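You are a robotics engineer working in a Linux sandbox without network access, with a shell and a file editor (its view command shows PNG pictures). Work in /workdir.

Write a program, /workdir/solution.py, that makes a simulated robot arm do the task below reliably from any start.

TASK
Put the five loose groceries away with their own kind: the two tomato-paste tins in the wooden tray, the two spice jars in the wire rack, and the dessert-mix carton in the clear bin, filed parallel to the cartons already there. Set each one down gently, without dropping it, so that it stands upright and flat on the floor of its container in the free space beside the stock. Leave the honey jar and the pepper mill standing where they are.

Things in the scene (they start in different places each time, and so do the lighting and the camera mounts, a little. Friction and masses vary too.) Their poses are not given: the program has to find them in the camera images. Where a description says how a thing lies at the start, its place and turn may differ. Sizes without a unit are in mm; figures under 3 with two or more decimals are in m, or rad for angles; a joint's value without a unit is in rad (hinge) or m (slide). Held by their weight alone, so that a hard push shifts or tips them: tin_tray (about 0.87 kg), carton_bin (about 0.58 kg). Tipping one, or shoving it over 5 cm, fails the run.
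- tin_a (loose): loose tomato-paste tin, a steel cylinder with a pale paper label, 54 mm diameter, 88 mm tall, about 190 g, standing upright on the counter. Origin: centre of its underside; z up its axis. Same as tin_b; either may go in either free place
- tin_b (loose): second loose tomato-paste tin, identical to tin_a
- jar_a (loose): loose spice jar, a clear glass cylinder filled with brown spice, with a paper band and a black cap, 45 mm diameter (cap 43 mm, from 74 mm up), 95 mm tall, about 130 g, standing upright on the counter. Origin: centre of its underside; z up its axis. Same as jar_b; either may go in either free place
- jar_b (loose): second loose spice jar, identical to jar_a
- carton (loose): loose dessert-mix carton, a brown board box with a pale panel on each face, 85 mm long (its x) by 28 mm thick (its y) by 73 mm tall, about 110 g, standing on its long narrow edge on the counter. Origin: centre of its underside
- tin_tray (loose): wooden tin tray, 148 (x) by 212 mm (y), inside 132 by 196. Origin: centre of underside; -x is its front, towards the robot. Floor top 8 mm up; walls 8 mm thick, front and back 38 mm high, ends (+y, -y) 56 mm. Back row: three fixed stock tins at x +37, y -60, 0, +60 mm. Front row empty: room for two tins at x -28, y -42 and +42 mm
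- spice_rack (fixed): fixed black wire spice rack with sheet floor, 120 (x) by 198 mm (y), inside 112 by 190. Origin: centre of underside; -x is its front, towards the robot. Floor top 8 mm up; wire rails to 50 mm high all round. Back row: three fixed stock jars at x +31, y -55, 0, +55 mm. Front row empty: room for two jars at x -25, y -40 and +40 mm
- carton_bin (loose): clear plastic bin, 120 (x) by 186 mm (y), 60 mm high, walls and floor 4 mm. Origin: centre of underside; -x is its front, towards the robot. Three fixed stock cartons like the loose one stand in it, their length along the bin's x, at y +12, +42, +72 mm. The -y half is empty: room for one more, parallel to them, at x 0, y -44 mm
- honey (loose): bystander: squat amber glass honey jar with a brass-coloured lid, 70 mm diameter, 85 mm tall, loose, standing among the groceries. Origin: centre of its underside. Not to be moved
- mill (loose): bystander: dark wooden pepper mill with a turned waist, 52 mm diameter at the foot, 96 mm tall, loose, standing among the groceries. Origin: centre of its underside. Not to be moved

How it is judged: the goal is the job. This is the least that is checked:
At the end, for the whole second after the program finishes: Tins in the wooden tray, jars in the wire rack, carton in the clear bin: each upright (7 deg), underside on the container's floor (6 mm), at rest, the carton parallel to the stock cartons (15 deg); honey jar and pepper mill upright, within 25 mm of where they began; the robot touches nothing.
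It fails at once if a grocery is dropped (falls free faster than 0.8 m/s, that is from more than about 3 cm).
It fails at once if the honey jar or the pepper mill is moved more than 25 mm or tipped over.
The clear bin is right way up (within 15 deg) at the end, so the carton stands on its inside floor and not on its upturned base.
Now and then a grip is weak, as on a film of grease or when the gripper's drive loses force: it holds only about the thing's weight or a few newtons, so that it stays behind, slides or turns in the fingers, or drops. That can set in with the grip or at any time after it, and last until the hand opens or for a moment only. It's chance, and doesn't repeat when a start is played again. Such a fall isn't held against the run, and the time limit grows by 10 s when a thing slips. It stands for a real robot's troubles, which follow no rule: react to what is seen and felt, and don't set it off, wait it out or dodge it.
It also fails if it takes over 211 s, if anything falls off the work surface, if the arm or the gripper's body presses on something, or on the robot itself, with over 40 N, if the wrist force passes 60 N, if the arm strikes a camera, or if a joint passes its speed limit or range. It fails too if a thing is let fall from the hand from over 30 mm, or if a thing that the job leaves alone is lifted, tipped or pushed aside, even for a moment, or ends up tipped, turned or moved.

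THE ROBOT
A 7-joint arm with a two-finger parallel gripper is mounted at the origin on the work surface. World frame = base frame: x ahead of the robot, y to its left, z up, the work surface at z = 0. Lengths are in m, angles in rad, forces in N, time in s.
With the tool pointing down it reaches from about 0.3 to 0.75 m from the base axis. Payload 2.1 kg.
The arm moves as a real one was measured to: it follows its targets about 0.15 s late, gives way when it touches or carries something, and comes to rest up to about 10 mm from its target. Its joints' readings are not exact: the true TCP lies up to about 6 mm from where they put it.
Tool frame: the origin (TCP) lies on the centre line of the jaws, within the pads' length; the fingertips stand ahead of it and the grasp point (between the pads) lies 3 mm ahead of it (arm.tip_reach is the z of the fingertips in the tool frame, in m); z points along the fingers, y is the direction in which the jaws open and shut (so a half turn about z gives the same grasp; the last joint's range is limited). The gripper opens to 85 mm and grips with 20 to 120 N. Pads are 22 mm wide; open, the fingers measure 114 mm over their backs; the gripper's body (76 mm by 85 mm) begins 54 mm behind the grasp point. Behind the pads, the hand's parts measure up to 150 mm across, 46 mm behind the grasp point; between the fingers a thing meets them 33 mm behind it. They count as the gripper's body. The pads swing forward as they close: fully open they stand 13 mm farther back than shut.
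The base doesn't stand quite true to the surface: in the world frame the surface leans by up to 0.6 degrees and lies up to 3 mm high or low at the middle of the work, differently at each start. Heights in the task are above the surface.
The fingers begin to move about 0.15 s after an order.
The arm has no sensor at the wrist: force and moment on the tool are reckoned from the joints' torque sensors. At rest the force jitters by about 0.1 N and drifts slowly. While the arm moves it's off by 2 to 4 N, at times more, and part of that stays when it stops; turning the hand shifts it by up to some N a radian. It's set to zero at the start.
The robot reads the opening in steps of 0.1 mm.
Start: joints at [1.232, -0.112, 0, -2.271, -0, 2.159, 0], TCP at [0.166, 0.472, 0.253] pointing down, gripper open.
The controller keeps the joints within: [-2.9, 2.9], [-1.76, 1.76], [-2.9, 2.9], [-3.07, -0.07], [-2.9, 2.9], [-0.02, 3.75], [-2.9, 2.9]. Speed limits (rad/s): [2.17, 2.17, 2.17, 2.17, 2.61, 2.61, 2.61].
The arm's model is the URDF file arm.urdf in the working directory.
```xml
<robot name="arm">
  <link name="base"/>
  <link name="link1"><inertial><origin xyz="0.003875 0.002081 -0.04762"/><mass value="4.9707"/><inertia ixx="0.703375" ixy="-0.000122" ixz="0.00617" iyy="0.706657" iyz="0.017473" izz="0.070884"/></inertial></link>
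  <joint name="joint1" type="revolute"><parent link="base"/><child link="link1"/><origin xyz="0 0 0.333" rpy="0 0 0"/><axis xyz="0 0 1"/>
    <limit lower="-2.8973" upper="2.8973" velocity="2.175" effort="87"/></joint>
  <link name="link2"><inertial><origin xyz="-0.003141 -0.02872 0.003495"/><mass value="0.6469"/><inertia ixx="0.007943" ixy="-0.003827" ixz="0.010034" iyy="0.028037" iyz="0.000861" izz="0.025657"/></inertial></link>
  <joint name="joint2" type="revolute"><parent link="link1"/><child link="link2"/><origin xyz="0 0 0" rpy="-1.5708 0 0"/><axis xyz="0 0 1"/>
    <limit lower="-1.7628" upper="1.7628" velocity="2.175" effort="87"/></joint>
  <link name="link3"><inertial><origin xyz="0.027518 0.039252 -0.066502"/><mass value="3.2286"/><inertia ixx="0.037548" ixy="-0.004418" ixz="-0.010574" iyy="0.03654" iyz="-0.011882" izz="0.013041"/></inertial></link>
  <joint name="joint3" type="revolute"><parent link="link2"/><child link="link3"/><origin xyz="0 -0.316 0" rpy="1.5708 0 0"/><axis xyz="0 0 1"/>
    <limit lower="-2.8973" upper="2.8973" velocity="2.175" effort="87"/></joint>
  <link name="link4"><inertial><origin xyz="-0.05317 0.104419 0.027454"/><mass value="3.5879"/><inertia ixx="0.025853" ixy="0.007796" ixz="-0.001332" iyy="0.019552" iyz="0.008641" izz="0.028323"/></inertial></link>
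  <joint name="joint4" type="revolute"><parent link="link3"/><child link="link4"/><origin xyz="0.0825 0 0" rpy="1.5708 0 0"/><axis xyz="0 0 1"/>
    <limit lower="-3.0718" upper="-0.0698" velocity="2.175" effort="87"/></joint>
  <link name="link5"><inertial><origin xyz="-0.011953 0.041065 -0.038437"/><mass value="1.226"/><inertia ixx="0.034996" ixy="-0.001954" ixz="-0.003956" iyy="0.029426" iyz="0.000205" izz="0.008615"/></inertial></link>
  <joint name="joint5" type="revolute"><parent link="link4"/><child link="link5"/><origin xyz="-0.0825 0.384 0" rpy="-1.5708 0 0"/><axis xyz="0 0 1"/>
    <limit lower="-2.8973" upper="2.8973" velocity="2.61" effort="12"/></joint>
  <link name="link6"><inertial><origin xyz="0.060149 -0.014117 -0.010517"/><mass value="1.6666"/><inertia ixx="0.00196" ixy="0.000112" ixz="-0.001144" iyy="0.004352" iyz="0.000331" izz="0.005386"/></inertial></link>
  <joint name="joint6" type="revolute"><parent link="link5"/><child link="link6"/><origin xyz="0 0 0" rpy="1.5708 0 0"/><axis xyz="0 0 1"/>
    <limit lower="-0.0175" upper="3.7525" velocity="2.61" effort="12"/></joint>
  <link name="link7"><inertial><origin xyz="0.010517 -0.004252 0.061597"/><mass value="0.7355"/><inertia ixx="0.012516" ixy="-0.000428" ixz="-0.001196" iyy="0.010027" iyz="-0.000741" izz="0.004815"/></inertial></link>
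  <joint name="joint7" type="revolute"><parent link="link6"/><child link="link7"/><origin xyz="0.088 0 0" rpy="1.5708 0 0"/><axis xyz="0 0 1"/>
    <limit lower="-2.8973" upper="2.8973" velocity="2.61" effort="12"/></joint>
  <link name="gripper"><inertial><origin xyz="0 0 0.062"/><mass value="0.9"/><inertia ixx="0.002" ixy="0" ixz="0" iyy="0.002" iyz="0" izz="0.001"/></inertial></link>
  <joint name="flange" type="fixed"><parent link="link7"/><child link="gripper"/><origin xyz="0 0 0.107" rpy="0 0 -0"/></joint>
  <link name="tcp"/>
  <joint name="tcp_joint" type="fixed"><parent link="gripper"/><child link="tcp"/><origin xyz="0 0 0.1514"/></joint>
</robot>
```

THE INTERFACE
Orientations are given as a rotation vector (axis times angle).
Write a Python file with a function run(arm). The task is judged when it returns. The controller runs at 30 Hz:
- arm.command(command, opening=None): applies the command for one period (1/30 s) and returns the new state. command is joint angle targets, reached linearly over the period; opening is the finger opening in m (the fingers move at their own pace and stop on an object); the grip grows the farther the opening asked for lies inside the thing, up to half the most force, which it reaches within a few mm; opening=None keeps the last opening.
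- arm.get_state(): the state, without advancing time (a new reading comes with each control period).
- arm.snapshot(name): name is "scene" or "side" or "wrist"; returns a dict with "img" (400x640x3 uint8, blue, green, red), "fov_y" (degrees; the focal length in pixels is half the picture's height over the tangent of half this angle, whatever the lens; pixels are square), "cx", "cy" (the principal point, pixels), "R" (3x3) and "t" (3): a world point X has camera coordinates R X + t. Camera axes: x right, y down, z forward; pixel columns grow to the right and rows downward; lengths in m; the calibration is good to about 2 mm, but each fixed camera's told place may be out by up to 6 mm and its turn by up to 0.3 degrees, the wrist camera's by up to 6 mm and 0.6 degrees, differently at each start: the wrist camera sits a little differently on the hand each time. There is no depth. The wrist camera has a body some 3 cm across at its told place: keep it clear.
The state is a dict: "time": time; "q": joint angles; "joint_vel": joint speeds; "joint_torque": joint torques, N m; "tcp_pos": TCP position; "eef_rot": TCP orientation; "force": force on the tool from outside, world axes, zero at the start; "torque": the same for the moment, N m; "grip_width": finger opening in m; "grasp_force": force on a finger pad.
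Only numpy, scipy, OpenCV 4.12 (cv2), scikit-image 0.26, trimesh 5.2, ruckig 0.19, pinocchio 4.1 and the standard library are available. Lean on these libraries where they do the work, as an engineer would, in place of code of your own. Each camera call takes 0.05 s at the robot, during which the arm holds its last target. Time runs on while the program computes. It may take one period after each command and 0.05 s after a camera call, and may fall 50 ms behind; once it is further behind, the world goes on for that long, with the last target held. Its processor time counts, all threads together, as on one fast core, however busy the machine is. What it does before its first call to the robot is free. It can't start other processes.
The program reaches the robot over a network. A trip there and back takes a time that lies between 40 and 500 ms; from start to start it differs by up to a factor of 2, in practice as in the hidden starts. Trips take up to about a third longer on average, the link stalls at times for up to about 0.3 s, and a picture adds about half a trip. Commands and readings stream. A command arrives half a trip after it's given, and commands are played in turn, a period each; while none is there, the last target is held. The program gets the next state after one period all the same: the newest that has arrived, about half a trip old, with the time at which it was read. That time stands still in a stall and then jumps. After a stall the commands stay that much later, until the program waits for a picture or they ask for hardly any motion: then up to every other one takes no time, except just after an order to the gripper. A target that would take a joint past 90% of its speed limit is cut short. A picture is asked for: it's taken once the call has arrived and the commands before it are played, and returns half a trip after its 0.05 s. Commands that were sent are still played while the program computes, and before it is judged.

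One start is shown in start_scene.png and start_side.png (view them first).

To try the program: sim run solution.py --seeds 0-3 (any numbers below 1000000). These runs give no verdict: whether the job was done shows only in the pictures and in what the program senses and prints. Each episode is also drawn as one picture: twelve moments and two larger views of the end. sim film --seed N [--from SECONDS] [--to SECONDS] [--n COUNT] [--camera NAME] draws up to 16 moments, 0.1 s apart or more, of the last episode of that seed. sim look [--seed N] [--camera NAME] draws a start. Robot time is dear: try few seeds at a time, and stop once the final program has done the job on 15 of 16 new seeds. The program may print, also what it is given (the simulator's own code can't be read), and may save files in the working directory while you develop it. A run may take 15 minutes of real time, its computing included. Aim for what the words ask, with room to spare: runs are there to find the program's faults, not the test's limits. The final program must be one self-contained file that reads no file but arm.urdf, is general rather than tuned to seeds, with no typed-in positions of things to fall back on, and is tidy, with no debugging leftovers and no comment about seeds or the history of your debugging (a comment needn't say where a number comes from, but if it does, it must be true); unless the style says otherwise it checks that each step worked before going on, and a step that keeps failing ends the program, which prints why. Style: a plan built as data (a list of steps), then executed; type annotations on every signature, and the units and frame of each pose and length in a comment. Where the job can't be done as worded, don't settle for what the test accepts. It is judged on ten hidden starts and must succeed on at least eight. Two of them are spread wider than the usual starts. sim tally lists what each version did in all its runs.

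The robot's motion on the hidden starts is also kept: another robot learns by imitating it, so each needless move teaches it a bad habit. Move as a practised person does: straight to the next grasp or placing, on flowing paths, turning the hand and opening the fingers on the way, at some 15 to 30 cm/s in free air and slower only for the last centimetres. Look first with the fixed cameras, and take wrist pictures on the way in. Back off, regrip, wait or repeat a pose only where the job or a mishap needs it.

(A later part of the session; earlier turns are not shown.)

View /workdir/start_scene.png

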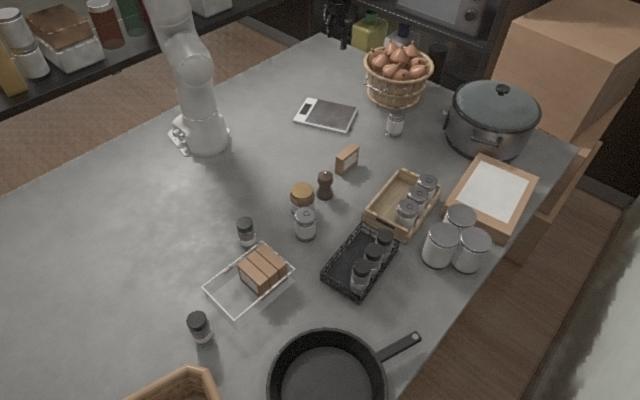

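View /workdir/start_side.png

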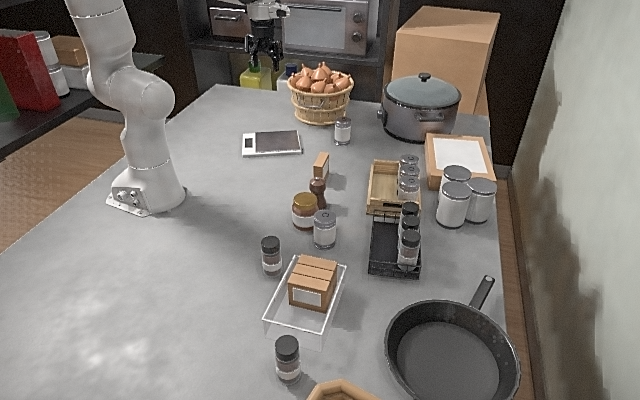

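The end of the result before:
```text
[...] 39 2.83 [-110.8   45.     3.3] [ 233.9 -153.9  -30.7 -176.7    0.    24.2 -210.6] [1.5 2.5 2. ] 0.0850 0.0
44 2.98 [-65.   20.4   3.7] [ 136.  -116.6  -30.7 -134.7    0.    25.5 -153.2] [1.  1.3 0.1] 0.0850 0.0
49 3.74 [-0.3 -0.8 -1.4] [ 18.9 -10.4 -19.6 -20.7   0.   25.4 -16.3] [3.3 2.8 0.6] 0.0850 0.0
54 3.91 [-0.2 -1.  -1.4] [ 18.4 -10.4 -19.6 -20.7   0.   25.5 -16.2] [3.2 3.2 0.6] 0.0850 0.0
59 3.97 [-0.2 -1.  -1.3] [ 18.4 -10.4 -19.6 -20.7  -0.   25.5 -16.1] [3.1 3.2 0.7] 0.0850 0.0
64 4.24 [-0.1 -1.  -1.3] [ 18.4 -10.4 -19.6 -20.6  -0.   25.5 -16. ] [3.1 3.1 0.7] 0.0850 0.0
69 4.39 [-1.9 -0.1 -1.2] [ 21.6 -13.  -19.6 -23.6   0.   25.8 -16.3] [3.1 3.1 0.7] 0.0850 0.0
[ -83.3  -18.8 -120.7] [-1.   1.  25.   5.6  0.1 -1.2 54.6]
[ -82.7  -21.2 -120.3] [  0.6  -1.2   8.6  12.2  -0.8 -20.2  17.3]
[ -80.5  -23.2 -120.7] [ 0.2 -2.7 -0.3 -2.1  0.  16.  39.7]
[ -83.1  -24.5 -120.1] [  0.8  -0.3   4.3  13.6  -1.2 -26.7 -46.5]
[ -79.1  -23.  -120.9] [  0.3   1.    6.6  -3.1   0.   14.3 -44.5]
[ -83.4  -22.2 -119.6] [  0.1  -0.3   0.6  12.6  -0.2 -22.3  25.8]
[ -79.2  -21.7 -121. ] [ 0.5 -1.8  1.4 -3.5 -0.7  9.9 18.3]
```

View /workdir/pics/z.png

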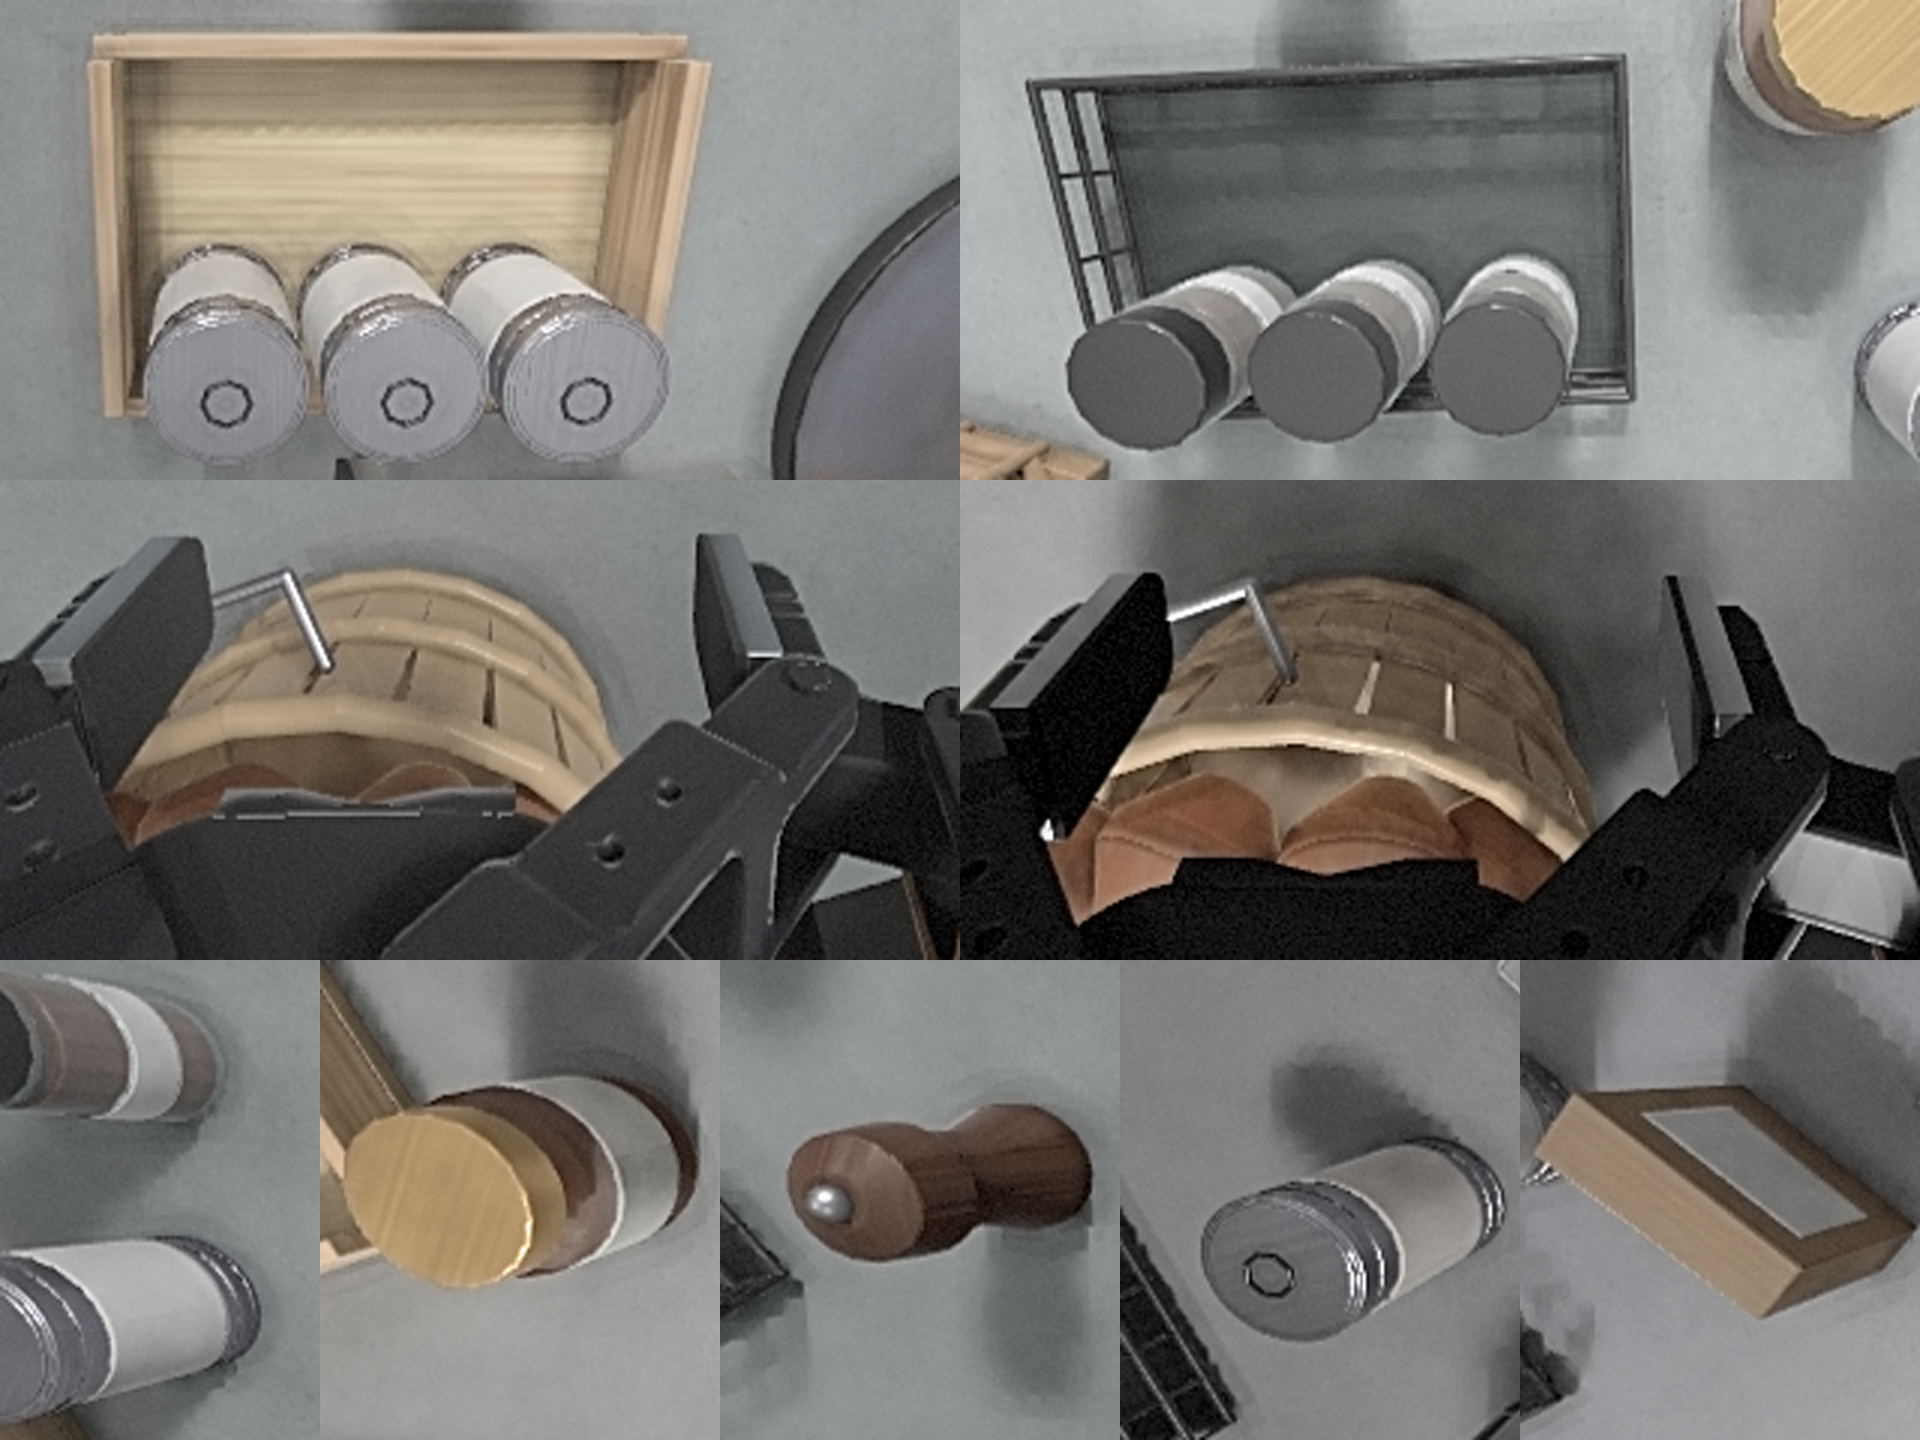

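```bash
cd /workdir; cat > dev/t2.py <<'E'
import pickle,numpy as np,sys,cv2
sys.path.insert(0,'dev');from survey import *
np.set_printoptions(precision=2,suppress=True,linewidth=170)
d=pickle.load(open(f'data/v4.pkl','rb'));L=d['log']
idx=[64,111,174,221,284,331,394]
for kx in (400,750):
 for i in idx:
    q,st=L[i];q=L[i if i in(64,174,284,394) else i-2][0];J=pin.computeFrameJacobian(M,Dt,st['q'],F,pin.LOCAL_WORLD_ALIGNED)
    J2=pin.computeFrameJacobian(M,Dt,st['q'],M.getFrameId('gripper'),pin.LOCAL_WORLD_ALIGNED)
    e=q-st['q'];K=lambda J:np.diag([40,30,50,25,35,25,10])+J.T@np.diag([kx]*3+[15]*3)@J
    print(e*1e3,K(J)@e,K(J2)@e)
E
python3 dev/t2.py
```

```text
[-18.41  10.44  19.58  20.65   0.01 -25.45  15.99] [-0.8   0.22  0.92  0.65  0.18 -0.74  0.38] [-0.83  0.32  0.89  0.83  0.14 -0.69  0.38]
[-15.97  15.6   18.3   29.06  -0.02 -29.86  16.92] [-0.49  0.47  1.1   0.83  0.29 -0.81  0.4 ] [-0.71  0.61  0.87  0.96  0.2  -0.8   0.4 ]
[-16.44 -17.9   18.07 -20.64  -0.01  33.33  15.83] [-0.8  -1.5   0.77  0.62  0.14  1.54  0.37] [-0.74 -1.46  0.83 -0.02  0.12  1.24  0.37]
[-17.27  13.37  17.29  25.85  -0.01 -30.25 -17.98] [-0.4   0.42  1.16  0.67 -0.08 -0.9  -0.44] [-0.54  0.52  1.02  0.88 -0.1  -0.84 -0.44]
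[-17.17 -18.68  16.01 -21.14  -0.01  30.13 -15.32] [-0.62 -1.43  0.87  0.39 -0.2   1.31 -0.36] [-0.58 -1.44  0.91 -0.14 -0.16  1.1  -0.36]
[-14.85  15.11  15.93  28.39   0.   -30.78  16.95] [-0.68  0.52  0.75  0.71  0.24 -0.9   0.42] [-0.87  0.63  0.56  0.88  0.19 -0.85  0.42]
[-15.18 -19.35  15.73 -24.4   -0.01  31.43  15.34] [-0.71 -1.59  0.69  0.28  0.2   1.28  0.38] [-0.79 -1.63  0.61 -0.17  0.17  1.11  0.38]
[-18.41  10.44  19.58  20.65   0.01 -25.45  15.99] [-0.66 -0.06  1.06  0.96  0.22 -0.63  0.38] [-0.71  0.13  1.    1.31  0.15 -0.53  0.38]
[-15.97  15.6   18.3   29.06  -0.02 -29.86  16.92] [-0.16  0.26  1.43  1.15  0.39 -0.65  0.4 ] [-0.57  0.53  1.    1.39  0.21 -0.63  0.4 ]
[-16.44 -17.9   18.07 -20.64  -0.01  33.33  15.83] [-0.73 -1.94  0.83  1.22  0.16  1.75  0.37] [-0.62 -1.87  0.95  0.02  0.13  1.2   0.37]
[-17.27  13.37  17.29  25.85  -0.01 -30.25 -17.98] [-0.38  0.2   1.18  0.93 -0.08 -0.8  -0.44] [-0.65  0.39  0.93  1.32 -0.11 -0.68 -0.44]
[-17.17 -18.68  16.01 -21.14  -0.01  30.13 -15.32] [-0.75 -1.83  0.75  0.84 -0.24  1.44 -0.36] [-0.67 -1.85  0.82 -0.17 -0.17  1.03 -0.36]
[-14.85  15.11  15.93  28.39   0.   -30.78  16.95] [-0.53  0.35  0.9   0.94  0.28 -0.79  0.42] [-0.9   0.56  0.54  1.27  0.18 -0.7   0.42]
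[-15.18 -19.35  15.73 -24.4   -0.01  31.43  15.34] [-0.61 -2.12  0.79  0.71  0.22  1.37  0.38] [-0.75 -2.21  0.64 -0.12  0.17  1.04  0.38]
```

```bash
cd /workdir; cat > dev/p1.py <<'E'
"""Put five loose groceries away with their own kind.

The two fixed cameras find everything by matching 3D models. A Kalman filter fuses these sightings
with wrist pictures and so learns the errors of the cameras, the joint readings and the counter.
The job is planned as a list of steps, each of which is checked; a mishap leads to a new plan.

Units are m, rad, s and N. Positions and poses (4x4 matrices) are in the world frame (the robot's
base: x ahead, y left, z up) unless a comment names another frame. A yaw is a turn about world z.
"""
from __future__ import annotations

import itertools
from collections import deque
from collections.abc import Callable, Iterable, Sequence
from dataclasses import dataclass, field
from functools import cached_property, lru_cache
from typing import Any, NamedTuple

import cv2
import numpy as np
import pinocchio as pin
from scipy import ndimage

cv2.setNumThreads(1)
Array = np.ndarray
UP = np.array([0.0, 0.0, 1.0])


class Mishap(Exception):
    """A step did not work; looking again and planning anew may mend it."""


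class GiveUp(Exception):
    """The job cannot be finished."""


# ---------------------------------------------------------------- geometry

def planar(x: float = 0.0, y: float = 0.0, z: float = 0.0, yaw: float = 0.0) -> Array:
    """Pose at (x, y, z) m, turned by yaw rad about z, in the parent frame."""
    c, s = np.cos(yaw), np.sin(yaw)
    return np.array([[c, -s, 0, x], [s, c, 0, y], [0, 0, 1, z], [0, 0, 0, 1]])


def turned(rotvec: Sequence[float]) -> Array:
    """Pose that only turns, by a rotation vector in rad."""
    pose = np.eye(4)
    pose[:3, :3] = pin.exp3(np.array(rotvec, float))
    return pose


def apply(pose: Array, points: Array) -> Array:
    """Points (m) taken from a pose's own frame to its parent frame."""
    return points @ pose[:3, :3].T + pose[:3, 3]


def unapply(pose: Array, points: Array) -> Array:
    """Points (m) taken from a pose's parent frame to its own frame."""
    return (points - pose[:3, 3]) @ pose[:3, :3]


def twisted(pose: Array, twist: Array, pivot: Array) -> Array:
    """The pose moved by a twist (shift in m, then turn in rad) about a pivot in its parent frame."""
    return planar(*(pivot + twist[:3])) @ turned(twist[3:]) @ planar(*-pivot) @ pose


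def lever(offset: Array) -> Array:
    """6x6 matrix that restates a twist about a pivot lying offset (m) from the first."""
    matrix = np.eye(6)
    matrix[:3, 3:] = -pin.skew(offset)
    return matrix


# ---------------------------------------------------------------- models of the things

# Mean and spread of log brightness, log red/green and log green/blue, relative to the counter's.
COLOURS = {
    "steel": ((0.05, 0.02, -0.02), (0.40, 0.03, 0.04)),
    "paper": ((0.15, 0.02, 0.02), (0.25, 0.03, 0.03)),
    "spice": ((-0.40, 0.12, 0.07), (0.25, 0.06, 0.05)),
    "black": ((-0.70, 0.00, 0.01), (0.40, 0.04, 0.04)),
    "board": ((-0.05, 0.26, 0.25), (0.30, 0.06, 0.08)),
    "pine": ((0.05, 0.20, 0.27), (0.30, 0.06, 0.08)),
    "amber": ((-0.40, 0.28, 0.25), (0.30, 0.10, 0.14)),
    "brass": ((0.05, 0.22, 0.55), (0.35, 0.08, 0.16)),
    "walnut": ((-0.75, 0.28, 0.14), (0.35, 0.10, 0.07)),
}


class Part(NamedTuple):
    """A box, or the upright cylinder that fills it, in its thing's frame."""
    low: tuple[float, float, float]   # m
    high: tuple[float, float, float]  # m
    colour: str
    round: bool = False


def stack(layers: Sequence[tuple[float, float, str]], x: float = 0.0, y: float = 0.0, z: float = 0.0) -> list[Part]:
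    """Cylinders (radius m, height of the top m, colour) piled up from (x, y, z) m in the thing's frame."""
    bottoms = [0.0] + [top for _, top, _ in layers]
    return [Part((x - r, y - r, z + bottom), (x + r, y + r, z + top), colour, True)
            for bottom, (r, top, colour) in zip(bottoms, layers)]


def carton_parts(y: float = 0.0, z: float = 0.0) -> list[Part]:
    """A carton and its panels, standing at (0, y, z) m in the thing's frame."""
    return [Part((-0.0425, y - 0.014, z), (0.0425, y + 0.014, z + 0.073), "board"),
            Part((-0.030, y - 0.0143, z + 0.018), (0.030, y + 0.0143, z + 0.058), "paper")]


def walls(x: float, y: float, thick: float, bottom: float, top: float, end_top: float, colour: str) -> list[Part]:
    """Four walls with their outer faces at +-x and +-y; all m, in the thing's frame."""
    return [Part((-x, -y, bottom), (thick - x, y, top), colour),
            Part((x - thick, -y, bottom), (x, y, top), colour),
            Part((thick - x, -y, bottom), (x - thick, thick - y, end_top), colour),
            Part((thick - x, y - thick, bottom), (x - thick, y, end_top), colour)]


class Shape:
    """A union of parts. Every point here is in m, in the thing's own frame."""
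    SPACING = 0.004  # m between samples along an edge

    def __init__(self, parts: Sequence[Part]) -> None:
        low, high = np.array([p.low for p in parts]), np.array([p.high for p in parts])
        self.mid, self.half = (low + high) / 2, (high - low) / 2
        self.round = np.array([p.round for p in parts])
        self.colour = np.array([list(COLOURS).index(p.colour) for p in parts])
        self.corners = np.array(list(itertools.product(*zip(low.min(0), high.max(0)))))
        self.centre, self.size = self.corners.mean(0), np.ptp(self.corners, axis=0)
        creases = [edge for i in range(len(parts)) for edge in self._creases(i)]
        self.points, self.tangents = (np.vstack(column) for column in zip(*creases))

    def _line(self, middle: Array, axis: int, half: float) -> tuple[Array, Array]:
        """Samples and tangents of a line along one axis."""
        count = int(2 * half / self.SPACING - 0.5)
        tangents = np.tile(np.eye(3)[axis], (count, 1))
        return middle + tangents * np.linspace(-half, half, count + 2)[1:-1, None], tangents

    def _creases(self, part: int) -> Iterable[tuple[Array, Array]]:
        """Samples and tangents of a part's sharp edges."""
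        mid, half = self.mid[part], self.half[part]
        if self.round[part]:
            angle = np.linspace(0, 2 * np.pi, int(2 * np.pi * half[0] / self.SPACING), endpoint=False)
            radial = np.c_[np.cos(angle), np.sin(angle), 0 * angle]
            if part == 0 or not np.allclose(self.half[part - 1, :2], half[:2], atol=0.002):
                yield mid + (radial - UP) * half, np.cross(UP, radial)
            yield mid + (radial + UP) * half, np.cross(UP, radial)
        else:
            for axis, a, b in itertools.product(range(3), (-1, 1), (-1, 1)):
                yield self._line(mid + half * np.roll([0, a, b], axis), axis, half[axis])

    def cast(self, eye: Array, rays: Array) -> tuple[Array, Array]:
        """For each ray from the eye: how many ray lengths away it hits (inf for a miss), and which part."""
        start = (eye - self.mid).astype(np.float32)
        half, rays = self.half.astype(np.float32), np.ascontiguousarray(rays.T, np.float32)
        inverse = 1 / np.where(rays == 0, np.float32(1e-9), rays)
        middle, reach = -start[:, :, None] * inverse, half[:, :, None] * np.abs(inverse)
        enter, leave = (middle - reach).max(1), (middle + reach).min(1)
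        if self.round.any():
            flat = start[self.round, :2]
            a, b = (rays[:2] ** 2).sum(0) + 1e-12, flat @ rays[:2]
            square = b * b - a * ((flat ** 2).sum(1) - half[self.round, 0] ** 2)[:, None]
            root = np.sqrt(np.maximum(square, 0))
            enter[self.round] = np.maximum(enter[self.round], (-b - root) / a)
            leave[self.round] = np.minimum(leave[self.round], (-b + root) / a)
        enter[(enter >= leave) | (enter <= 0)] = np.inf
        return enter.min(0), enter.argmin(0)

    def hides(self, eye: Array, points: Array) -> Array:
        """Which points this shape hides from the eye."""
        rays = points - eye
        return self.cast(eye, rays)[0] < 1 - 0.0015 / np.linalg.norm(rays, axis=1)

    def outline(self, eye: Array) -> tuple[Array, Array]:
        """Samples and tangents of the creases and silhouettes seen from the eye."""
        edges = [(self.points, self.tangents)]
        for mid, half in zip(self.mid[self.round], self.half[self.round]):
            x, y, _ = eye - mid
            spread = np.arccos(half[0] / max(np.hypot(x, y), half[0]))
            for angle in (np.arctan2(y, x) - spread, np.arctan2(y, x) + spread):
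                edges.append(self._line(mid + half * [np.cos(angle), np.sin(angle), 0], 2, half[2]))
        points, tangents = (np.vstack(column) for column in zip(*edges))
        seen = ~self.hides(eye, points)
        return points[seen], tangents[seen]

    def distance(self, points: Array) -> Array:
        """Distance (m) of each point from the shape, negative inside."""
        offset = np.abs(points[:, None] - self.mid)
        radial = np.linalg.norm(offset[:, self.round, :2], axis=2, keepdims=True)
        offset[:, self.round, :2] = radial * [1, 0]
        beyond = offset - self.half
        return (np.linalg.norm(np.maximum(beyond, 0), axis=2) + np.minimum(beyond.max(2), 0)).min(1)


# Layers of the round things: radius (m), height of the layer's top (m), colour.
TIN = [(0.027, 0.013, "steel"), (0.027, 0.070, "paper"), (0.027, 0.088, "steel")]
JAR = [(0.0225, 0.017, "spice"), (0.0225, 0.041, "paper"), (0.0225, 0.074, "spice"), (0.0215, 0.095, "black")]
HONEY = [(0.035, 0.012, "amber"), (0.035, 0.045, "paper"), (0.035, 0.066, "amber"), (0.031, 0.085, "brass")]
MILL = [(0.025, 0.030, "walnut"), (0.018, 0.058, "walnut"), (0.022, 0.086, "walnut")]
SHAPES = {
    "tray": Shape([Part((-0.066, -0.098, 0), (0.066, 0.098, 0.008), "pine"),
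                   *walls(0.074, 0.106, 0.008, 0, 0.038, 0.056, "pine"),
                   *(p for y in (-0.06, 0, 0.06) for p in stack(TIN, 0.037, y, 0.008))]),
    "rack": Shape([Part((-0.059, -0.098, 0.004), (0.059, 0.098, 0.008), "black"),
                   *walls(0.060, 0.099, 0.004, 0.048, 0.049, 0.049, "black"),
                   *(p for y in (-0.055, 0, 0.055) for p in stack(JAR, 0.031, y, 0.008))]),
    "bin": Shape([*walls(0.060, 0.093, 0.004, 0.059, 0.060, 0.060, "paper"),
                  *(p for y in (0.012, 0.042, 0.072) for p in carton_parts(y, 0.004))]),
    "honey": Shape(stack(HONEY)),
    "mill": Shape(stack(MILL)),
    "carton": Shape(carton_parts()),
    "jar": Shape(stack(JAR)),
    "tin": Shape(stack(TIN)),
}


# ---------------------------------------------------------------- pictures

LENS = {"scene": 0.0, "side": 0.0, "wrist": 0.0}  # radial distortion k1


class View:
    """One picture with its camera's told pose."""
    DIRECTIONS = 8  # edge directions told apart in half a turn

    def __init__(self, name: str, shot: dict[str, Any]) -> None:
        self.name = name
        self.height, self.width = shot["img"].shape[:2]
        focal = self.height / 2 / np.tan(np.radians(shot["fov_y"]) / 2)  # pixels
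        lens = np.array([[focal, 0, shot["cx"]], [0, focal, shot["cy"]], [0, 0, 1]])
        self.image = cv2.undistort(shot["img"], lens, np.array([LENS[name], 0, 0, 0]))
        self.matrix = lens @ np.array(shot["R"])
        self.eye = -np.array(shot["R"]).T @ np.array(shot["t"])  # m, world
        self.log = np.log(cv2.GaussianBlur(self.image.astype(np.float32), (3, 3), 0.6) + 10)

    def project(self, points: Array) -> Array:
        """Pixels (column, row) of world points."""
        uvw = (points - self.eye) @ self.matrix.T
        return uvw[..., :2] / np.maximum(uvw[..., 2:], 1e-3)

    def contains(self, pixels: Array) -> Array:
        """Which pixels lie clear of the picture's border."""
        return ((pixels > 4) & (pixels < [self.width - 5, self.height - 5])).all(-1)

    @cached_property
    def gradient(self) -> Array:
        """Change per pixel, along columns and rows, of the log colour channel that changes most."""
        dx, dy = (cv2.split(cv2.Scharr(self.log, -1, 1 - k, k, scale=1 / 32)) for k in (0, 1))
        blue = dx[0] ** 2 + dy[0] ** 2 > dx[2] ** 2 + dy[2] ** 2
        return cv2.merge([np.where(blue, dx[0], dx[2]), np.where(blue, dy[0], dy[2])])

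    @cached_property
    def edges(self) -> Array:
        """Edge strength (0 to 1) times the cosine and sine of twice the gradient's direction."""
        dx, dy = cv2.split(self.gradient)
        scale = 1 / (dx * dx + dy * dy + 0.03 ** 2)
        return cv2.merge([(dx * dx - dy * dy) * scale, 2 * dx * dy * scale])

    @cached_property
    def odds(self) -> Array:
        """Per colour and pixel: log odds of that colour against the counter at large."""
        x, y = np.mgrid[0.15:0.7:0.004, -0.5:0.5:0.004].reshape(2, -1)  # m, counter within reach
        pixels = self.project(np.c_[x, y, 0 * x])
        columns, rows = pixels[self.contains(pixels)].astype(int).T
        blue, green, red = cv2.split(self.log)
        features = [f - np.median(f[rows, columns]) for f in ((blue + green + red) / 3, red - green, green - blue)]
        coarse = np.clip(features[0][::4, ::4] * 100 + 128, 0, 255).astype(np.uint8)
        light = cv2.resize(cv2.medianBlur(coarse, 25), (self.width, self.height)) / np.float32(100) - 1.28
        features[0] -= np.clip(light, -0.3, 0.4)
        axes = [np.arange(-2.0, 1.2, 0.1), np.arange(-0.2, 0.7, 0.02), np.arange(-0.2, 1.0, 0.02)]
        bins = np.ravel_multi_index([np.rint((f - a[0]) / (a[1] - a[0])).astype(int) for f, a in zip(features, axes)],
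                                    [len(a) for a in axes], mode="clip")
        grid = np.stack(np.meshgrid(*axes, indexing="ij"), -1)
        usual = np.bincount(bins[rows, columns], minlength=grid[..., 0].size) / len(rows)
        usual = ndimage.gaussian_filter(usual.reshape(grid.shape[:3]), 0.8) + 1e-5
        odds = []
        for mean, spread in COLOURS.values():
            density = np.exp(-0.5 * (((grid - mean) / spread) ** 2).sum(-1))
            table = np.log(np.minimum(0.2 + 0.8 * density / density.sum() / usual, 10))
            odds.append(table.astype(np.float32).ravel()[bins])
        return np.array(odds)

    def surface(self, shape: Shape, pose: Array, budget: float) -> tuple[Array, Array, Array]:
        """Pixels, world points and colours of a shape, from a grid of about budget rays."""
        box = self.project(apply(pose, shape.corners))
        low, high = np.floor(box.min(0)), np.ceil(box.max(0))
        step = max(1.0, np.sqrt(np.prod(high - low) / budget))
        pixels = np.mgrid[low[0]:high[0]:step, low[1]:high[1]:step].reshape(2, -1).T
        rays = np.c_[pixels, np.ones(len(pixels))] @ np.linalg.inv(self.matrix).T
        depth, part = shape.cast(unapply(pose, self.eye), rays @ pose[:3, :3])
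        hit = np.isfinite(depth)
        return pixels[hit], self.eye + rays[hit] * depth[hit, None], shape.colour[part[hit]]

    def outline(self, shape: Shape, pose: Array, screens: Sequence[tuple[Shape, Array]] = ()) -> tuple[Array, Array]:
        """World points on a shape's edges that no screen hides, with their normals in the picture."""
        points, tangents = shape.outline(unapply(pose, self.eye))
        points, tangents = apply(pose, points), tangents @ pose[:3, :3].T
        pixels = self.project(points)
        along = self.project(points + 0.001 * tangents) - pixels
        length = np.linalg.norm(along, axis=1)
        seen = length > 0.3 * length.max()
        for screen, screen_pose in screens:
            box = self.project(apply(screen_pose, screen.corners))
            behind = seen & ((pixels > box.min(0)) & (pixels < box.max(0))).all(1)
            if behind.any():
                seen[behind] = ~screen.hides(unapply(screen_pose, self.eye), unapply(screen_pose, points[behind]))
        return points[seen], along[seen, ::-1] * [1, -1] / length[seen, None]

    def _sample(self, picture: Array, points: Array, shifts: Array) -> Array:
        """The picture's values at each world point (columns) under each shift in m (rows)."""
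        a = ((points - self.eye) @ self.matrix.T).astype(np.float32).T
        b = (shifts @ self.matrix.T).astype(np.float32).T[:, :, None]
        depth = a[2] + b[2]
        return cv2.remap(picture, (a[0] + b[0]) / depth, (a[1] + b[1]) / depth, cv2.INTER_NEAREST)

    def edge_score(self, points: Array, normals: Array, shifts: Array) -> Array:
        """How well an outline lies along the picture's edges (-1 to 1) under each shift in m."""
        x, y = normals.T
        doubled = np.c_[x * x - y * y, 2 * x * y].astype(np.float32).ravel()
        return self._sample(self.edges, points, shifts).reshape(len(shifts), -1) @ doubled / len(points)

    def colour_score(self, points: Array, colours: Array, shifts: Array) -> Array:
        """Mean log odds of coloured world points under each shift in m."""
        return sum(self._sample(self.odds[c], points[colours == c], shifts).sum(1) for c in set(colours)) / len(points)

    def match(self, shape: Shape, pose: Array, shifts: Array) -> Array:
        """How much the picture looks like the shape under each shift in m; poor shifts score 0."""
        _, skin, colours = self.surface(shape, pose, 300)
        points, normals = self.outline(shape, pose)
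        hopeful = np.arange(len(shifts))
        for samples in (30, 200):
            a, b = (np.random.default_rng(0).permutation(len(p))[:samples] for p in (skin, points))
            score = np.zeros(len(shifts))
            score[hopeful] = (0.5 * self.colour_score(skin[a], colours[a], shifts[hopeful])
                              + 2.0 * self.edge_score(points[b], normals[b], shifts[hopeful]))
            hopeful = np.argsort(-score)[:len(shifts) // 10 + 1]
        return np.maximum(score, 0)

    def explain(self, shape: Shape, pose: Array) -> None:
        """Take a known thing out of the evidence, so that it is not found again as another."""
        pixels, _, colours = self.surface(shape, pose, np.inf)
        inside = self.contains(pixels)
        columns, rows = pixels[inside].astype(int).T
        own = np.maximum(self.odds[colours[inside], rows, columns], 0)
        self.odds[:, rows, columns] = np.maximum(self.odds[:, rows, columns] - own, 0) * 0.7
        self.edges[rows, columns] *= 0.4


class Fit(NamedTuple):
    """An outline fitted to one picture, as a twist of the guessed pose about the shape's centre."""
    twist: Array        # m and rad, world axes
    covariance: Array   # of the twist
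    support: float      # share of the visible outline that lies on an edge


def fit_outline(view: View, shape: Shape, pose: Array, screens: Sequence[tuple[Shape, Array]],
                shifts: Array, spread: Array) -> Fit | None:
    """Fit a shape to a picture's edges, starting from the best of some shifts (m, world axes).

    spread (m and rad) says how far each part of the twist may be expected to stray from there.
    """
    points, normals = view.outline(shape, pose, screens)
    inside = view.contains(view.project(points))
    points, normals = points[inside], normals[inside]
    if len(points) < 25:
        return None
    few = slice(None, None, len(points) // 200 + 1)
    distance = np.linalg.norm(shifts, axis=1)
    score = view.edge_score(points[few], normals[few], shifts) - 0.08 * (distance / distance.max()) ** 2
    start = np.r_[shifts[score.argmax()], 0, 0, 0]
    twist, pivot = start.copy(), apply(pose, shape.centre)
    for reach in (3.0, 2.5, 2.0, 1.5, 1.5):  # pixels searched to either side of the outline
        moved = apply(twisted(np.eye(4), twist, pivot), points)
        pixels = view.project(moved)
        steps = np.arange(-reach - 0.5, reach + 0.6, 0.5)
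        probes = (pixels[:, None] + steps[:, None] * normals[:, None]).astype(np.float32)
        slope = np.abs(cv2.remap(view.gradient, probes, None, cv2.INTER_CUBIC) @ normals[:, :, None])[..., 0]
        left, mid, right = slope[:, :-2], slope[:, 1:-1], slope[:, 2:]
        merit = ((mid > left) & (mid >= right)) * mid ** 2 / (mid ** 2 + 0.03 ** 2)
        best = np.arange(len(points)), (merit * np.exp(-0.5 * (steps[1:-1] / reach) ** 2)).argmax(1)
        bend = np.maximum(2 * mid[best] - left[best] - right[best], 1e-9)
        miss = steps[1:-1][best[1]] + np.clip(0.25 * (right[best] - left[best]) / bend, -0.25, 0.25)
        weight = merit[best] / (1 + (2 * miss / reach) ** 2) ** 2
        depth = (moved - view.eye) @ view.matrix[2]
        pull = np.c_[normals, -(normals * pixels).sum(1)] @ view.matrix / depth[:, None]
        jacobian = np.c_[pull, np.cross(moved - pivot - twist[:3], pull)]
        covariance = np.linalg.inv(jacobian.T * weight @ jacobian + np.diag(spread ** -2.0))
        twist += covariance @ (jacobian.T @ (weight * miss) - (twist - start) / spread ** 2)
    return Fit(twist, covariance, float(np.mean((merit[best] > 0.3) & (np.abs(miss) < 1.0))))


def lattice(reach: float, step: float, axes: Array = np.eye(3)[:2]) -> Array:
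    """Shifts (m) on a square grid spanned by the axes, out to +-reach."""
    ticks = np.arange(-round(reach / step), round(reach / step) + 1) * step
    return np.stack(np.meshgrid(*[ticks] * len(axes), indexing="ij"), -1).reshape(-1, len(axes)) @ axes


E
cat > dev/p2.py <<'E'
# ---------------------------------------------------------------- finding and tracking the things

@dataclass(eq=False)
class Thing:
    """Something that rests on the counter or on a container's floor."""
    kind: str
    floor: float = 0.0   # m above the counter at which it rests
    posture: Array = field(default_factory=lambda: np.eye(4))  # its frame in the level frame under its centre
    stowed: bool = False

    @property
    def shape(self) -> Shape:
        return SHAPES[self.kind]


class Sighting(NamedTuple):
    score: float
    place: Array  # x, y (m) and yaw (rad), world


def search(views: Sequence[View], thing: Thing, yaws: Iterable[float], taken: Sequence[tuple[Shape, Array]]) -> Sighting:
    """The place within reach, off the footprints already taken, where the views best show a thing."""
    step = 0.008 if thing.kind in CONTAINERS else 0.005  # m
    x, y = np.mgrid[0.2:0.8:step, -0.6:0.6:step]
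    spots = np.stack([x, y, 0 * x], -1)
    free = (np.hypot(x, y) > 0.26) & (np.hypot(x, y) < 0.82)
    for shape, pose in taken:
        beyond = np.abs(unapply(pose, spots)[..., :2]) - shape.size[:2] / 2
        free &= beyond.max(-1) > 0.3 * thing.shape.size[:2].min()
    best = Sighting(-np.inf, np.zeros(3))
    for yaw in yaws:
        scores = np.zeros((len(views), *x.shape))
        for band in range(4):
            tile = free & (np.floor((y + 0.6) / 0.3) == band)
            middle = spots[tile].mean(0)
            for score, view in zip(scores, views):
                pose = planar(*middle[:2], thing.floor, yaw) @ thing.posture
                score[tile] = view.match(thing.shape, pose, spots[tile] - middle)
        # The cameras disagree by some mm, so each may offer its best score from a neighbouring spot.
        total = (0.8 * ndimage.maximum_filter(scores, (1, 3, 3)) + 0.2 * scores).mean(0)
        if total.max() > best.score:
            best = Sighting(total.max(), np.array([x.flat[total.argmax()], y.flat[total.argmax()], yaw]))
    return best
CONTAINERS=("tray","rack","bin")
E
cat > dev/det.py <<'E'
import pickle,sys,time
exec(open('dev/p1.py').read()+open('dev/p2.py').read())
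def draw(v,items,S=2):
    im=cv2.resize(v.image,None,fx=S,fy=S,interpolation=cv2.INTER_CUBIC)
    for k,pose in items:
        p,_=v.outline(SHAPES[k],pose)
        c=dict(tin=(255,0,0),jar=(0,255,0),carton=(0,0,255),honey=(0,255,255),mill=(255,0,255)).get(k,(255,255,0))
        for u in v.project(p):
            if abs(u).max()<2000: cv2.circle(im,tuple(np.rint((u+.5)*S-.5).astype(int)),0,c,-1)
    return im
if __name__=='__main__':
  out={};ims=[]
  for s in range(24):
    d=pickle.load(open(f'data/s{s}.pkl','rb'));t=time.process_time()
    V=[View(n,d[n]) for n in('scene','side')];taken=[];it=[];sc=[]
    for k in 'tray rack bin honey mill carton jar jar tin tin'.split():
        yaws=np.arange(-.6,.61,.12) if k in CONTAINERS else np.arange(12)*np.pi/12 if k=='carton' else [0]
        b=search(V,Thing(k),yaws,taken);pose=planar(*b.place[:2],0,b.place[2]);taken.append((SHAPES[k],pose));it.append((k,pose));sc.append(b.score)
        for v in V:v.explain(SHAPES[k],pose)
    t=time.process_time()-t
    print(s,'%.1f'%t,np.round(sc,2),np.round([search(V,Thing(k),[0],taken).score for k in('jar','tin','mill','honey')],2))
    out[s]=it;ims.append(draw(V[0],it)[160:760,260:900])
  pickle.dump(out,open('data/det.pkl','wb'))
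  for j in range(2):cv2.imwrite(f'pics/d{j}.png',np.vstack([np.hstack(ims[j*12+r*4:j*12+r*4+4]) for r in range(3)]))
E
OMP_NUM_THREADS=1 python3 dev/det.py
```

View /workdir/pics/d0.png

```text
0 1.1 [1.02 0.63 1.08 1.02 0.48 0.87 1.21 0.83 1.33 1.03] [0.49 0.33 0.41 0.17]
1 1.1 [0.89 0.81 0.98 1.12 1.07 1.43 1.3  0.77 1.19 1.18] [0.31 0.34 0.33 0.15]
2 1.2 [1.   0.97 0.98 1.3  0.98 1.15 1.26 1.03 0.77 0.68] [0.22 0.47 0.37 0.22]
3 1.2 [0.84 1.4  1.13 1.11 0.87 0.8  1.46 1.41 1.13 1.1 ] [0.21 0.26 0.3  0.16]
4 1.2 [1.05 0.65 0.97 1.03 0.65 0.95 1.18 1.1  1.36 1.19] [0.4  0.66 0.52 0.15]
5 1.2 [0.92 0.77 0.89 1.2  0.85 0.8  1.52 1.35 1.67 1.21] [0.32 0.72 0.43 0.34]
6 1.6 [0.8  1.34 0.9  0.75 0.95 0.96 1.48 1.27 1.57 0.95] [0.35 0.51 0.58 0.1 ]
7 1.3 [0.6  1.18 1.04 1.1  1.16 1.04 1.45 1.13 0.83 0.63] [0.2  0.35 0.51 0.11]
8 1.2 [0.82 1.31 1.01 1.02 0.76 0.68 1.2  1.1  0.85 0.75] [0.21 0.31 0.35 0.11]
9 1.2 [0.67 0.7  0.74 0.99 0.82 0.71 1.33 0.92 1.3  0.75] [0.44 0.27 0.39 0.2 ]
10 1.2 [0.81 0.6  1.03 1.06 0.61 0.79 1.11 0.97 1.21 1.12] [0.56 0.25 0.19 0.04]
11 1.2 [0.89 1.12 1.02 1.08 0.83 0.88 1.47 0.97 1.03 0.96] [0.36 0.57 0.5  0.07]
12 1.2 [1.15 1.37 1.11 1.07 0.45 1.32 1.59 0.36 0.95 0.25] [0.39 0.22 0.62 0.09]
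13 1.2 [0.9  1.03 1.   1.29 1.23 0.91 1.41 1.28 1.1  1.03] [0.29 0.44 0.39 0.23]
14 1.2 [0.68 1.07 0.88 0.93 0.54 1.12 1.36 1.33 1.03 0.95] [0.17 0.25 0.34 0.11]
15 1.2 [0.87 1.7  1.04 1.05 1.25 1.19 1.71 1.69 1.08 1.05] [0.27 0.46 0.25 0.08]
16 1.2 [0.81 1.1  1.11 1.31 1.4  1.21 1.8  1.7  1.06 0.69] [0.24 0.27 0.48 0.07]
17 1.2 [0.74 0.85 0.73 1.14 1.1  1.24 1.28 1.23 1.44 1.09] [0.37 0.4  0.46 0.27]
18 1.3 [0.92 1.21 1.1  0.86 0.92 1.01 1.36 1.31 1.26 1.16] [0.31 0.38 0.46 0.14]
19 1.2 [1.05 1.3  0.96 1.07 1.18 1.03 1.67 1.59 0.93 0.8 ] [0.26 0.54 0.42 0.06]
20 1.2 [0.73 1.33 0.88 1.17 0.73 1.09 1.49 1.36 0.9  0.9 ] [0.2  0.19 0.46 0.11]
21 1.1 [0.92 1.33 0.93 1.16 1.37 1.02 1.6  1.36 1.05 0.81] [0.17 0.18 0.5  0.17]
22 1.1 [0.87 0.77 0.85 0.97 0.55 1.03 1.09 1.02 1.02 0.66] [0.54 0.22 0.58 0.09]
23 1.1 [1.01 1.25 1.11 1.28 0.79 1.05 1.74 1.66 1.33 1.31] [0.25 0.63 0.34 0.15]
```

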